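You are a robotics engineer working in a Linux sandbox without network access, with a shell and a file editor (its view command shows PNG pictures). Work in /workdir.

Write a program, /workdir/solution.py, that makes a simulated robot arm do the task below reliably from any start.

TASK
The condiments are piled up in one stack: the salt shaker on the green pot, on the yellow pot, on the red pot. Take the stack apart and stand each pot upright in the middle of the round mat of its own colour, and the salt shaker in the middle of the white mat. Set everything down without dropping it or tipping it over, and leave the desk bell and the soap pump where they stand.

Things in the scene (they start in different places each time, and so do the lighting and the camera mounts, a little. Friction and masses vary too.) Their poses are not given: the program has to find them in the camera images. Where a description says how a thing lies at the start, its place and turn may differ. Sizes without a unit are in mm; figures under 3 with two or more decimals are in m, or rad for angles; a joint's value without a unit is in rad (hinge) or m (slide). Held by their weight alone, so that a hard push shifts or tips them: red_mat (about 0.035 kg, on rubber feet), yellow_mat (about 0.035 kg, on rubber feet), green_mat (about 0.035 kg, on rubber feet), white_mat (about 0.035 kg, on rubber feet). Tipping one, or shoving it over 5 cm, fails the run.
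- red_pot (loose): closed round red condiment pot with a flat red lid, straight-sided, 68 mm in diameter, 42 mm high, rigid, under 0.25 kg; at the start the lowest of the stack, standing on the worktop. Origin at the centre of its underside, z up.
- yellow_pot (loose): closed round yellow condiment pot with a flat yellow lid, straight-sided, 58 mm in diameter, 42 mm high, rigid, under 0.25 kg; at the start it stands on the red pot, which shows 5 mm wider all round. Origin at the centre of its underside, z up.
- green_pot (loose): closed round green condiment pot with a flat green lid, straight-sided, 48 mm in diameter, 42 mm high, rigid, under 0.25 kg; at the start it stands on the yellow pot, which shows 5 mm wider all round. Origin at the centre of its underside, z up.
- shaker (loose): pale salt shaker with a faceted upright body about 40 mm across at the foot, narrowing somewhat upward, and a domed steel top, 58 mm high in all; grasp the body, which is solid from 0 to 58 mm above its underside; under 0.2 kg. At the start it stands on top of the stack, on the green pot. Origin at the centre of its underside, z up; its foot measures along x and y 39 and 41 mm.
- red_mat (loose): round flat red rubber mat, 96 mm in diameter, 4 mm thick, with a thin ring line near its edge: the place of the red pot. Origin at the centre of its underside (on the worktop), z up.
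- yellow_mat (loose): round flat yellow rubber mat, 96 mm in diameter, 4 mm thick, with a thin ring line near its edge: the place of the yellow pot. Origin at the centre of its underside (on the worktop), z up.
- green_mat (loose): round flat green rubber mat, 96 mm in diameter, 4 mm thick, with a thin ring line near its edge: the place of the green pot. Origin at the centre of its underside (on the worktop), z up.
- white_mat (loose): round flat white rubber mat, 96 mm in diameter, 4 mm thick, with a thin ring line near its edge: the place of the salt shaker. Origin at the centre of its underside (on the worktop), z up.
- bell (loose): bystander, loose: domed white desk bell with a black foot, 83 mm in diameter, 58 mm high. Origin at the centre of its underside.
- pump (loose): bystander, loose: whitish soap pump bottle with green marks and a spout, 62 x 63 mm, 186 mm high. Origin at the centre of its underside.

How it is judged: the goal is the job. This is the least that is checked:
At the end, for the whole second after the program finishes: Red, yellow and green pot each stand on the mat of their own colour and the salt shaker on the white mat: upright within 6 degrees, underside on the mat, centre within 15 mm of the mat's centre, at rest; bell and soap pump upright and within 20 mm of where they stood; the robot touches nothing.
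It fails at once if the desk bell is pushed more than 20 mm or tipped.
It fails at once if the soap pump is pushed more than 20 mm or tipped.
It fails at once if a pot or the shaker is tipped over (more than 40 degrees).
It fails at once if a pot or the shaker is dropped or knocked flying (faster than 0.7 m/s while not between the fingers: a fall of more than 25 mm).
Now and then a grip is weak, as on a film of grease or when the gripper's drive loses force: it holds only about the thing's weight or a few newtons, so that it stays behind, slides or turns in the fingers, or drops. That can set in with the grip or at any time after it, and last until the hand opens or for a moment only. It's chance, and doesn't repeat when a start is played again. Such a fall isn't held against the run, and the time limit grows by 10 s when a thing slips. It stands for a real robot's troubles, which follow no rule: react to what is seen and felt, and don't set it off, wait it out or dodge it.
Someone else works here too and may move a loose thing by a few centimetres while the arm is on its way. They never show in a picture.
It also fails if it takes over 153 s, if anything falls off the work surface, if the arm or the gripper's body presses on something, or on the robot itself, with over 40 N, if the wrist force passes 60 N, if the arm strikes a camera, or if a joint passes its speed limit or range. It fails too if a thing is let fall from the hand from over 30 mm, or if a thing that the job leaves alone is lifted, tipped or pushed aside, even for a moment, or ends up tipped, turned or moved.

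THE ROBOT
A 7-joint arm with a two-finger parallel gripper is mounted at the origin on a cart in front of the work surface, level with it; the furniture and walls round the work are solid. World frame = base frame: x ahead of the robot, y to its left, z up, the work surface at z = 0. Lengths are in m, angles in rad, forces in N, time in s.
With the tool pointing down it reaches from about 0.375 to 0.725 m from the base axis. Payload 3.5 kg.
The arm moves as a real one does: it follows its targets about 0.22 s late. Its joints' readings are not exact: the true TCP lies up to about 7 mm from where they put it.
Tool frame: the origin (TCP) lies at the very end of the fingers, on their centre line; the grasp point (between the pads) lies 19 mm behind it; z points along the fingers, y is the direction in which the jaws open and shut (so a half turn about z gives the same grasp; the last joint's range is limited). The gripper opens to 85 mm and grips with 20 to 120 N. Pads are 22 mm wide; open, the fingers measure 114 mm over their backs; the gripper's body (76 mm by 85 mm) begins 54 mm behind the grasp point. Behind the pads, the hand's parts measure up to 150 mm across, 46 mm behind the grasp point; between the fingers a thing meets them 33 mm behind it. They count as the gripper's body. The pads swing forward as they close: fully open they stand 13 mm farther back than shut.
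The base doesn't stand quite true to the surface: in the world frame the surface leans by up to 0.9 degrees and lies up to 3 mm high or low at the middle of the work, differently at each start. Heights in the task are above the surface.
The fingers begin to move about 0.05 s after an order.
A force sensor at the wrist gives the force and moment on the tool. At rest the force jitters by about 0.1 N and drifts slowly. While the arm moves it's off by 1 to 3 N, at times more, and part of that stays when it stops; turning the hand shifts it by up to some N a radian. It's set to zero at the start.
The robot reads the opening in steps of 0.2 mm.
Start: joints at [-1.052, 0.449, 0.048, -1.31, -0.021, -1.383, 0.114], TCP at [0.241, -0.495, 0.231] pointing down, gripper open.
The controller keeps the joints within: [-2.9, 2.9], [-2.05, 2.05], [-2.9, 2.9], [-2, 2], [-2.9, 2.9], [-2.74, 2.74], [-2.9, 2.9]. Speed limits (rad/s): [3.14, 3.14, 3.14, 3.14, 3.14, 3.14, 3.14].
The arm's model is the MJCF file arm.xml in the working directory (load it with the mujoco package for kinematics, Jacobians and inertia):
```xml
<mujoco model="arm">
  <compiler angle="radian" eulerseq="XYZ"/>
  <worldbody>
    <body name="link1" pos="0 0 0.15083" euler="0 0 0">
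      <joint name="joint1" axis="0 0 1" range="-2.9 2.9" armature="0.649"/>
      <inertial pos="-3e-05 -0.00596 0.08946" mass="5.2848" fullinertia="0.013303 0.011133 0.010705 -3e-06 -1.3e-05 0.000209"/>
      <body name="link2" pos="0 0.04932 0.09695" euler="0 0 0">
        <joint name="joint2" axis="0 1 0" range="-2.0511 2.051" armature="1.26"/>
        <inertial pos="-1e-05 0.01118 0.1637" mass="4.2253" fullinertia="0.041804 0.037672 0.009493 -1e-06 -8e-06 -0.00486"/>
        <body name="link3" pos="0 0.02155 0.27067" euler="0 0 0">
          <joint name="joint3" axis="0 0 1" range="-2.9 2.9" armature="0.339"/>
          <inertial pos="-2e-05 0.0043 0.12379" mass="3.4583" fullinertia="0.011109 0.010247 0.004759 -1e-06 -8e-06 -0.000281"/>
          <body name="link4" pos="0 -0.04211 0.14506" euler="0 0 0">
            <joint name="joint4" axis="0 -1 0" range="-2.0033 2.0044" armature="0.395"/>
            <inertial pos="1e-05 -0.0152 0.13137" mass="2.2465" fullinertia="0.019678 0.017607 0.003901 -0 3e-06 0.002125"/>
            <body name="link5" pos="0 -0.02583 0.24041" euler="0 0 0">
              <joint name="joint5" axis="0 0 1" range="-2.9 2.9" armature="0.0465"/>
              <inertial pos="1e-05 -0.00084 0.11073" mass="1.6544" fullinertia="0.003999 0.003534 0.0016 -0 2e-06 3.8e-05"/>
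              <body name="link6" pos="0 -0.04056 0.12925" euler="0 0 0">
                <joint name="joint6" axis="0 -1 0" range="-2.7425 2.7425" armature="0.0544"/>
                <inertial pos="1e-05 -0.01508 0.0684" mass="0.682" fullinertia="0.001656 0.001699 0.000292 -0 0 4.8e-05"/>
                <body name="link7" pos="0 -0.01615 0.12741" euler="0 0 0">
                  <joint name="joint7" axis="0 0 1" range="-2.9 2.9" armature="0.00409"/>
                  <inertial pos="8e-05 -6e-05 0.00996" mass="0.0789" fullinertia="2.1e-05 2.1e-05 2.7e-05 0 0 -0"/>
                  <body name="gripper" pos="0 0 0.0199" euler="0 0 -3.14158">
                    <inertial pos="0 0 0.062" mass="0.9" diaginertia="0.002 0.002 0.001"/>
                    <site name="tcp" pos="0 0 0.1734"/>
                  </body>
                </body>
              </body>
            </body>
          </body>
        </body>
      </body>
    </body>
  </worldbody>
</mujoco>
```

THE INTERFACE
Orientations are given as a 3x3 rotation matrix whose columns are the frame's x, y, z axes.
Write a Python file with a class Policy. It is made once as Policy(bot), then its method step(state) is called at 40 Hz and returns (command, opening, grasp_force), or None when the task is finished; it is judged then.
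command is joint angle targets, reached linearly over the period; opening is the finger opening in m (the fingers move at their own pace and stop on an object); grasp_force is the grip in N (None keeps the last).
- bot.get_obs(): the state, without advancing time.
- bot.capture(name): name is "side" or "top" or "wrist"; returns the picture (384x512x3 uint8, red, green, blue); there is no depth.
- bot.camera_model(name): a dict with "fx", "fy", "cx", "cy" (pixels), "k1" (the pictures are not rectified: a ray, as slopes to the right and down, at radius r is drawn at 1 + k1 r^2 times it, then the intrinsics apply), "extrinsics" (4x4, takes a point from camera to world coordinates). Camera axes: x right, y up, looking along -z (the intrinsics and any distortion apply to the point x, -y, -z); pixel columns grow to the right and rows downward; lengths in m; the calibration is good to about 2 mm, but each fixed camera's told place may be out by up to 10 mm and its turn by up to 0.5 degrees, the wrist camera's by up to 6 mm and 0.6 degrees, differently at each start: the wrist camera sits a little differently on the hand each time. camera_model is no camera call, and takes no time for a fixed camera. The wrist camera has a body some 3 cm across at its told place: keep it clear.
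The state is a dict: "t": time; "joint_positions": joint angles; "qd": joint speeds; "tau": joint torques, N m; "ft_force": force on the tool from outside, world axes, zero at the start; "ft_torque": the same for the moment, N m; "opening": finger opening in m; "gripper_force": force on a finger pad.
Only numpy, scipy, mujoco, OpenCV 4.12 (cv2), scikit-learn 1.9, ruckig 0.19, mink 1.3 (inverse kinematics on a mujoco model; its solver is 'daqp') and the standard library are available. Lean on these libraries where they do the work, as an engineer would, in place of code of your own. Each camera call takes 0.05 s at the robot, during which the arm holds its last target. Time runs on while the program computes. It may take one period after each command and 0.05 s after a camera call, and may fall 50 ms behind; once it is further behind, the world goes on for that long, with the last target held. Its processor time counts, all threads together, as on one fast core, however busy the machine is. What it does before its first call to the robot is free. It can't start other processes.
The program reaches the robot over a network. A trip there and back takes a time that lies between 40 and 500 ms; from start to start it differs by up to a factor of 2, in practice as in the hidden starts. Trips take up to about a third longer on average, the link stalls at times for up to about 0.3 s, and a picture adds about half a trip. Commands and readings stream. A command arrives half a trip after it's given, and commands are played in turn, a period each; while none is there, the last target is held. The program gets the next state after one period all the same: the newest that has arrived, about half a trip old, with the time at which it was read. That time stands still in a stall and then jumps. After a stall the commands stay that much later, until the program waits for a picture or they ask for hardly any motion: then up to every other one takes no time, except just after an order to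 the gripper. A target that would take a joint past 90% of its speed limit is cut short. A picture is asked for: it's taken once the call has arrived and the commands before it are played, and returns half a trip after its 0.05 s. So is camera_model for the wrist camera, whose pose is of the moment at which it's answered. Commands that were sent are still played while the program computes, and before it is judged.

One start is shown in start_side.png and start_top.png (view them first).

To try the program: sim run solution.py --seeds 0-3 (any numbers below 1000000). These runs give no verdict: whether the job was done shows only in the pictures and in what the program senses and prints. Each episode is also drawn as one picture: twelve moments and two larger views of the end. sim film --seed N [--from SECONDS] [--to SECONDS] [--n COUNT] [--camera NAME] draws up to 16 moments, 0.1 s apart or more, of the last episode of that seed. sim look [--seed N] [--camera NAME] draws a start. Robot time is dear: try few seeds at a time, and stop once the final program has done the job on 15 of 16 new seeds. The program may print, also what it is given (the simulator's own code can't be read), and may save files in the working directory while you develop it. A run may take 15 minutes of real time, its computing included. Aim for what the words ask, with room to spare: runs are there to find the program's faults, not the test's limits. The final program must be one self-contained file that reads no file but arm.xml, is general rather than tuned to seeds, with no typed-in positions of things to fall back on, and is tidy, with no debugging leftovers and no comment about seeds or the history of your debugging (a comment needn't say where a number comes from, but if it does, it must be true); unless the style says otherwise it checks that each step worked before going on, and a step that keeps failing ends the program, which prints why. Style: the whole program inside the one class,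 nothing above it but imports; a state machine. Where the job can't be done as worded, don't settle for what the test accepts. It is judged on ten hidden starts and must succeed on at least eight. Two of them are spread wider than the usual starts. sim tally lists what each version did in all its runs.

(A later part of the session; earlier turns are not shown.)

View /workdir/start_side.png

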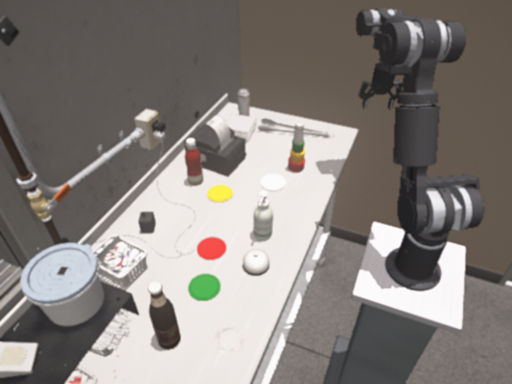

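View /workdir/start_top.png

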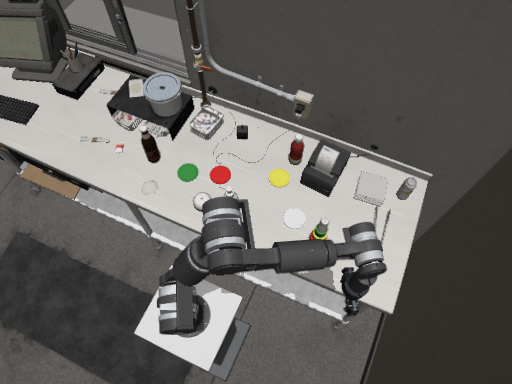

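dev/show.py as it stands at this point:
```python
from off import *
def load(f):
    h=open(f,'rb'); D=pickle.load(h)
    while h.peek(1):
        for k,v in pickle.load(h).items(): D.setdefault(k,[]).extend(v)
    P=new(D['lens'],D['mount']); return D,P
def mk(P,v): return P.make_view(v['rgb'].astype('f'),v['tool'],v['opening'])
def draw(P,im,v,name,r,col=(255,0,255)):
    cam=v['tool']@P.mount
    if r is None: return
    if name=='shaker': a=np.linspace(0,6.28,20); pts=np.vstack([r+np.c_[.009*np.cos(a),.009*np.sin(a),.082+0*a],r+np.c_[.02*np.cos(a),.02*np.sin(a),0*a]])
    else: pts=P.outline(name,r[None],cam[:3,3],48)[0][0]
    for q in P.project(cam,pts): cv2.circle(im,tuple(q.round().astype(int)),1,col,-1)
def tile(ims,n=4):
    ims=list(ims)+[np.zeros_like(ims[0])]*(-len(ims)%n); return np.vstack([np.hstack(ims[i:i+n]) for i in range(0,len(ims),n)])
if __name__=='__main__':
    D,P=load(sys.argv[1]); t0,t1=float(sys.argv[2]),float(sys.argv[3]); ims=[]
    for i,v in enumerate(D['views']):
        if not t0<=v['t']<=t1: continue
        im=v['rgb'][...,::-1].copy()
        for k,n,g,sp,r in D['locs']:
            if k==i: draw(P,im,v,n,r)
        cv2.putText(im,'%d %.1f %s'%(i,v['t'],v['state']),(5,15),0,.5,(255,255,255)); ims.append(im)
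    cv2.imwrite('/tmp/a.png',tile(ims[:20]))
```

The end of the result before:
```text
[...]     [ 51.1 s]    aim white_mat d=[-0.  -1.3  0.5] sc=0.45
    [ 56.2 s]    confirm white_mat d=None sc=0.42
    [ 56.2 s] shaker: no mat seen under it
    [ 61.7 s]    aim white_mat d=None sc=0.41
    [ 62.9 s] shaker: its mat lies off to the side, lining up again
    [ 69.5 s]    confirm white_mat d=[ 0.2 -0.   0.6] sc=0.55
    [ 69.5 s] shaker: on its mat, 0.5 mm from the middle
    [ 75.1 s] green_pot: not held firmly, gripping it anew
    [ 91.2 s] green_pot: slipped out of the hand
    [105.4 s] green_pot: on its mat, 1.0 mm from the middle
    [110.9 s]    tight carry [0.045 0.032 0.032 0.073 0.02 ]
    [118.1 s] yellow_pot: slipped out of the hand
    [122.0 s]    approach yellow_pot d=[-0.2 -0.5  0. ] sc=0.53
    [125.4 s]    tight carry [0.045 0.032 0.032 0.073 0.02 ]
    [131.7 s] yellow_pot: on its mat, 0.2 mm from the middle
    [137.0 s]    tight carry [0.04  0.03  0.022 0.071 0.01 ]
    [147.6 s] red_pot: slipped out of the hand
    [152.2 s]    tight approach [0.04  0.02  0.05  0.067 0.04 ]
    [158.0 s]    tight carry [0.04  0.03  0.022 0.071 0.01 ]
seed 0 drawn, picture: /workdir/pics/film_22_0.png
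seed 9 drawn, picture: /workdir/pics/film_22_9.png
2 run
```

```bash
cd /workdir; python dev/show.py dev/data/r_636_254.pkl 50 70; cp /tmp/a.png /tmp/b.png; python dev/show.py dev/data/r_468_-99.pkl 15 75
```

View /tmp/a.png

View /tmp/b.png

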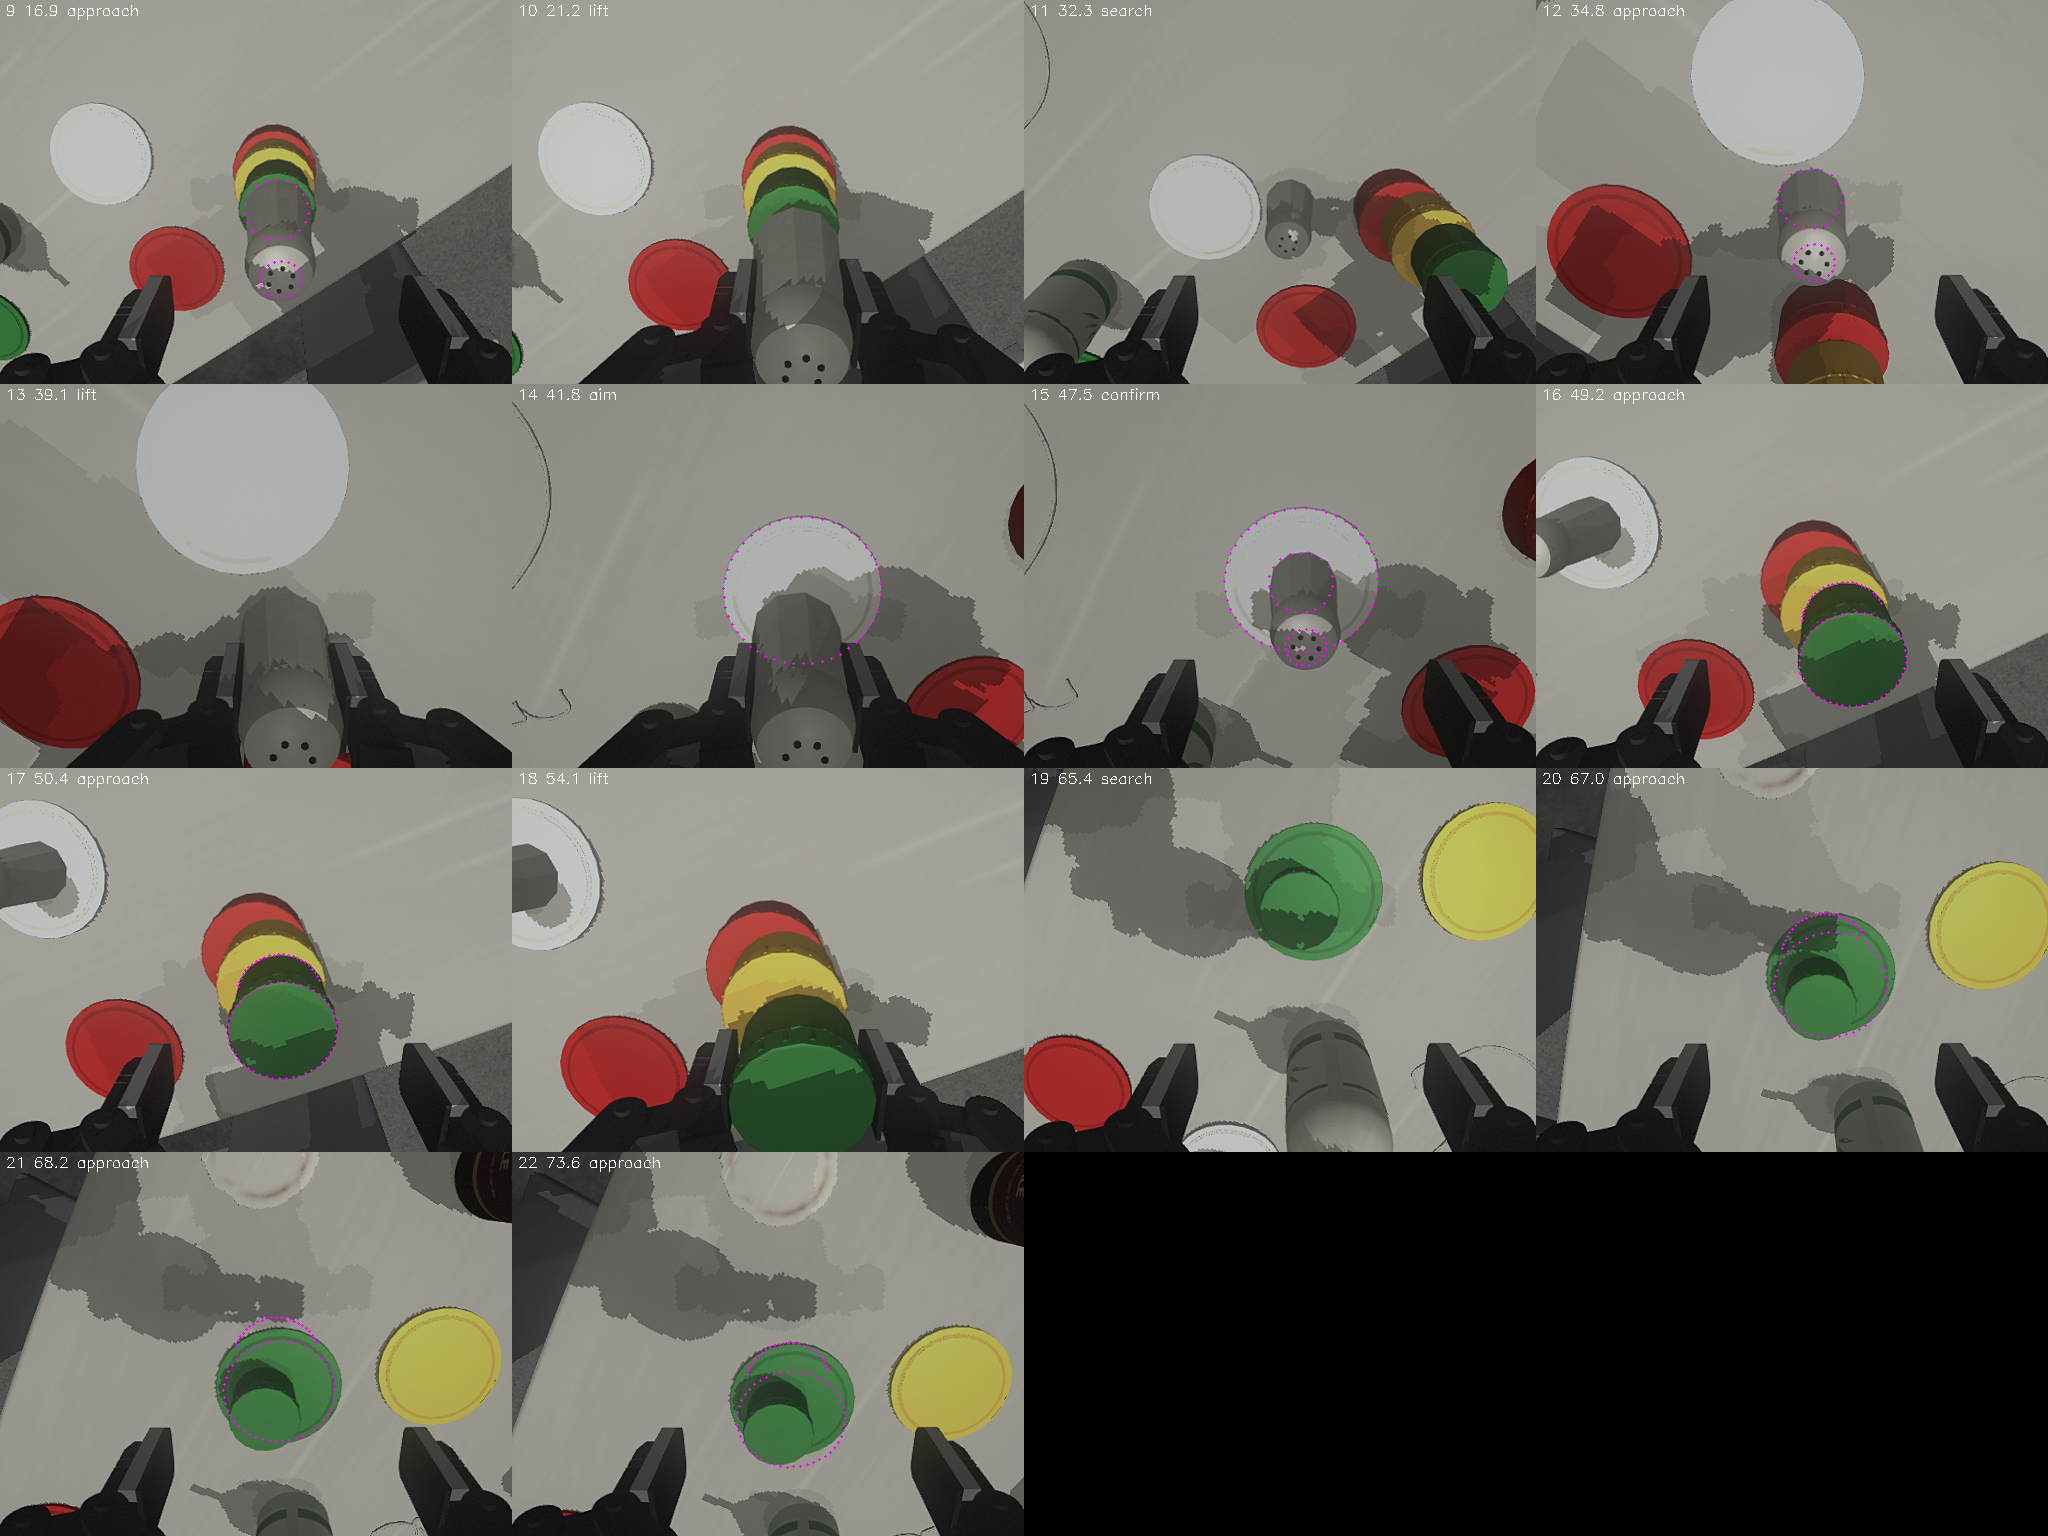

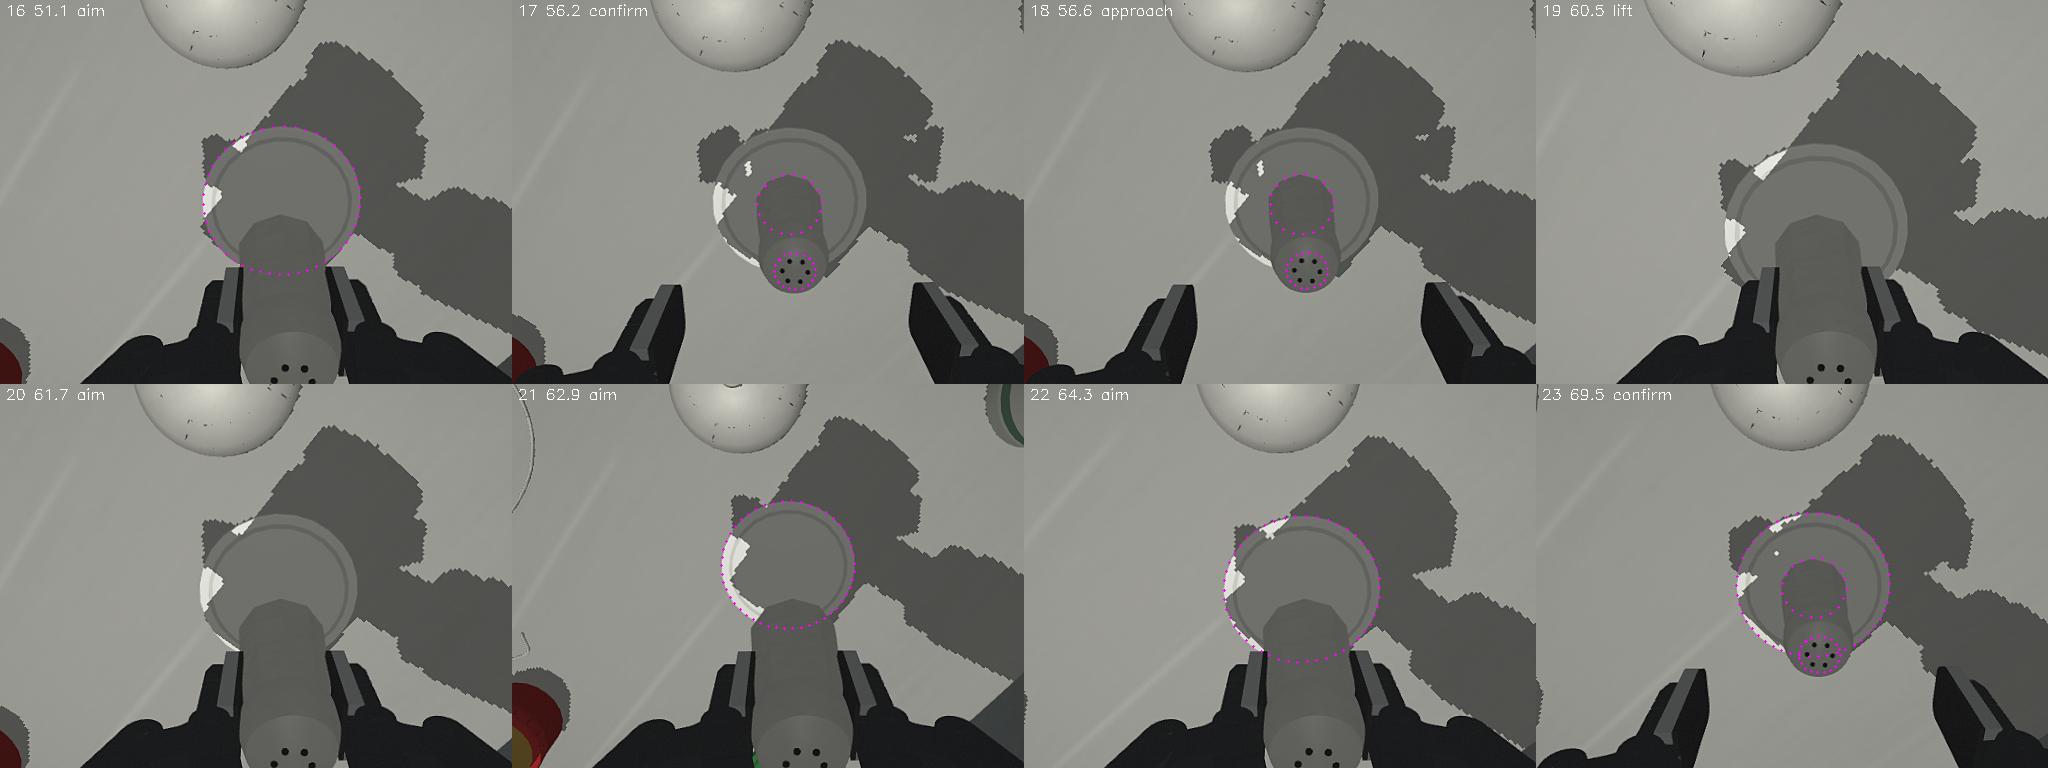

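```bash
cd /workdir; cat > dev/fine.py <<'E'
from show import *
import collections
D,P=load('dev/data/r_468_-99.pkl')
for k in (10,11,12,16):
    print(k,[P.locate(mk(P,D['views'][k]),n,[D['place0'][n]+[0,0,.002]],.03) for n in('green_pot','yellow_pot')])
S=collections.defaultdict(list)
clip=np.clip
for f in sorted(glob.glob('dev/data/r_*')+glob.glob('dev/old/r_*')):
    D,P=load(f)
    if len(D['locs'])==0 or D['locs'][0][2] is not None: continue
    last={}
    for k,n,g,sp,r in D['locs']:
        v=D['views'][k]
        if r is None: r=last.get(n)
        last[n]=r
        if r is None or n=='shaker' or 'mat' not in n and n!=v['thing'] or '468' in f and k>19: continue
        V=mk(P,v)
        if 'mat' in n: P.hide(V,v['thing'],v['tool'][:3,3]-[0,0,P.GRIP_HEIGHT[v['thing']]] if v['state']=='aim' else r+[0,0,.004])
        c=r+[.001,.001,.003]; st=np.arange(-.06,.06,.003); pl=c+P.grid(st,st,[0.]); s=P.match([V],n,pl,.003,36); res=[]
        for i in range(6):
            p=P.refine([V],n,pl[s.argmax()],.005,np.eye(3)[:2]); 
            res.append((np.linalg.norm((p-r)[:2]),s.max(),*[P.match([V],n,p[None],sl,72)[0] for sl in (.0007,.001,.0015)])); s[np.linalg.norm(pl-pl[s.argmax()],axis=1)<.01]=-9
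        res=np.array(res); t=res[:,0]<.005
        S[n if n=='white_mat' else n[-3:]+v['state']].append((res[t,1:].max(0) if t.any() else np.zeros(4),res[~t,1:].max(0)))
for k,v in S.items():
    T=np.array([a for a,b in v]);F=np.array([b for a,b in v]); print(k,len(v),'true min',T.min(0).round(2),'false max',F.max(0).round(2),'min gap',(T-F).min(0).round(2))
E
python dev/fine.py
```

```text
10 [array([ 0.464 , -0.0954,  0.0782]), array([ 0.4661, -0.0959,  0.0362])]
11 [array([ 0.4501, -0.1075,  0.0782]), array([ 0.4566, -0.1045,  0.0362])]
12 [None, array([ 0.4557, -0.1042,  0.0362])]
16 [array([ 0.4515, -0.1049,  0.0782]), array([ 0.4574, -0.1023,  0.0362])]
Traceback (most recent call last):
  File "/workdir/dev/fine.py", line 24, in <module>
    S[n if n=='white_mat' else n[-3:]+v['state']].append((res[t,1:].max(0) if t.any() else np.zeros(4),res[~t,1:].max(0)))
                                                                                                       ~~~~~~~~~~~~~~^^^
ValueError: zero-size array to reduction operation maximum which has no identity
```

```bash
cd /workdir; sed -i 's/res\[~t,1:\].max(0)))/res[~t,1:].max(0,initial=0)))/' dev/fine.py; python dev/fine.py | tail -n +5; python - <<'E'
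import sys; sys.path.insert(0,'dev')
from show import *
D,P=load('dev/data/r_468_-99.pkl')
for n,th,o,p,q,op in [l for l in D['log'] if 21<l[2]['t']<32.3][::8]:
    T=P.tool_frame(o['joint_positions']); r=(np.array([.465,-.096,0])-T[:3,3])@T[:3,:3]
    print(n,'%.1f'%o['t'],'stack in tool xy',(r[:2]*1e3).round(),'z %.0f'%(T[2,3]*1e3),o['ft_force'].round(1),'%.0f'%(o['opening']*1e3))
E
```

```text
white_mat 32 true min [0.41 0.46 0.46 0.43] false max [0.4  0.21 0.34 0.41] min gap [0.06 0.28 0.24 0.11]
potapproach 37 true min [0.59 0.46 0.53 0.54] false max [0.37 0.37 0.39 0.43] min gap [0.25 0.15 0.23 0.24]
mataim 29 true min [0.68 0.55 0.68 0.68] false max [0.17 0.08 0.12 0.19] min gap [0.55 0.5  0.63 0.59]
potconfirm 42 true min [0.64 0.52 0.62 0.62] false max [0.56 0.4  0.44 0.47] min gap [0.16 0.24 0.24 0.27]
matconfirm 42 true min [0.78 0.48 0.62 0.75] false max [0.31 0.11 0.16 0.21] min gap [0.47 0.44 0.55 0.57]
carry 21.3 stack in tool xy [0. 0.] z 176 [-0.2 -0.1 -1.9] 32
carry 21.5 stack in tool xy [0. 0.] z 176 [-0.1  0.  -1.7] 32
carry 21.7 stack in tool xy [-1.  5.] z 177 [-0.7 -0.5 -1.7] 32
carry 21.9 stack in tool xy [-2. 25.] z 175 [ 0.3 -0.1 -0.9] 32
carry 22.1 stack in tool xy [ 1. 57.] z 173 [-0.2  0.1 -1.2] 32
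carry 22.3 stack in tool xy [ 7. 81.] z 163 [-0.6 -0.1 -2. ] 32
carry 22.5 stack in tool xy [10. 86.] z 156 [-0.1 -0.3 -1.6] 32
carry 22.7 stack in tool xy [10. 87.] z 154 [ 0.2 -0.1 -1.6] 32
carry 22.9 stack in tool xy [10. 86.] z 154 [-0.2 -0.2 -1.5] 32
carry 23.1 stack in tool xy [ 9. 86.] z 153 [-0.6 -0.5 -1.1] 32
carry 23.3 stack in tool xy [10. 87.] z 147 [ 0.1  0.  -1.7] 32
carry 23.5 stack in tool xy [10. 87.] z 137 [-0.  -0.2 -1. ] 32
carry 23.7 stack in tool xy [11. 87.] z 127 [ 0.  -0.1 -1.5] 32
carry 23.9 stack in tool xy [11. 87.] z 117 [-0.3 -0.1 -1.7] 32
carry 24.1 stack in tool xy [11. 87.] z 107 [-0.2 -0.1 -1.7] 32
carry 24.3 stack in tool xy [11. 87.] z 97 [ 0.3  0.2 -1.5] 32
carry 24.5 stack in tool xy [11. 87.] z 87 [-0.  -0.1 -1.5] 32
carry 24.7 stack in tool xy [10. 87.] z 77 [-0.4 -0.1 -1.3] 32
carry 24.9 stack in tool xy [10. 87.] z 67 [ 0.1  0.1 -1.7] 32
carry 25.1 stack in tool xy [10. 87.] z 58 [-0.3  0.2 -1.4] 32
carry 25.3 stack in tool xy [10. 87.] z 48 [-0.2  0.2 -1.7] 32
carry 25.5 stack in tool xy [11. 87.] z 41 [ 0.2  0.  -1.2] 32
carry 25.7 stack in tool xy [10. 87.] z 39 [ 0.2 -0.3 -1. ] 32
carry 25.9 stack in tool xy [11. 87.] z 38 [-0.  -0.1 -1.2] 32
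carry 26.1 stack in tool xy [11. 87.] z 37 [-0.1 -0.1 -1.4] 32
carry 26.3 stack in tool xy [11. 87.] z 36 [ 0.2  0.3 -1.3] 32
carry 26.5 stack in tool xy [11. 87.] z 34 [-0.1  0.  -1.3] 32
carry 26.7 stack in tool xy [11. 87.] z 33 [-0.  -0.1 -1.3] 32
carry 26.9 stack in tool xy [10. 87.] z 31 [ 0.2  0.1 -1.3] 32
carry 27.1 stack in tool xy [11. 87.] z 29 [-1.2  0.6  3.9] 32
carry 27.3 stack in tool xy [10. 87.] z 29 [-0.1 -0.1 -0.1] 39
carry 27.5 stack in tool xy [ 9. 88.] z 29 [0.3 0.1 0.4] 69
carry 27.7 stack in tool xy [10. 87.] z 29 [0.1 0.  0. ] 85
carry 27.9 stack in tool xy [11. 86.] z 29 [-0.2 -0.2 -0.8] 85
carry 28.1 stack in tool xy [12. 85.] z 39 [-0.7 -0.4 -0.8] 85
carry 28.3 stack in tool xy [11. 86.] z 67 [ 0.2 -0.6 -0.8] 85
carry 28.5 stack in tool xy [10. 87.] z 85 [-0.2 -0.5  0.3] 85
carry 28.7 stack in tool xy [ 9. 87.] z 90 [-0.5 -0.1 -0.6] 85
carry 28.9 stack in tool xy [-3. 87.] z 96 [-0.7 -0.7 -0.2] 85
carry 29.1 stack in tool xy [-20.  82.] z 99 [ 0.5 -1.3 -0.1] 85
carry 29.3 stack in tool xy [-24.  82.] z 100 [-0.5 -0.3 -0.2] 65
carry 29.5 stack in tool xy [-25.  82.] z 100 [-0.2  0.   0. ] 34
carry 29.7 stack in tool xy [-25.  82.] z 100 [-0.1 -0.2 -0. ] 4
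dropped 29.9 stack in tool xy [-25.  82.] z 100 [-0.4  0.1 -0.2] 0
dropped 30.1 stack in tool xy [-25.  81.] z 102 [ 0.1  0.2 -0.7] 0
dropped 30.3 stack in tool xy [-25.  82.] z 118 [ 0.7 -0.3 -0.4] 0
dropped 30.5 stack in tool xy [-26.  82.] z 134 [-0.5 -0.1 -0.1] 2
dropped 30.7 stack in tool xy [-25.  82.] z 139 [-0.2 -0.3 -0.2] 33
dropped 30.9 stack in tool xy [-25.  82.] z 140 [-0.2 -0.1  0.1] 62
search 31.1 stack in tool xy [-25.  82.] z 140 [-0.1 -0.1  0. ] 85
search 31.3 stack in tool xy [-25.  82.] z 140 [-0.2 -0.1 -0.3] 85
search 31.5 stack in tool xy [-25.  82.] z 151 [-0.4 -0.3 -0.4] 85
search 31.7 stack in tool xy [-29.  81.] z 171 [-0.1  0.7 -0.1] 85
search 31.9 stack in tool xy [-34.  79.] z 178 [-0.3 -0.1 -0. ] 85
search 32.1 stack in tool xy [-36.  78.] z 179 [-0.  -0.1 -0.4] 85
```

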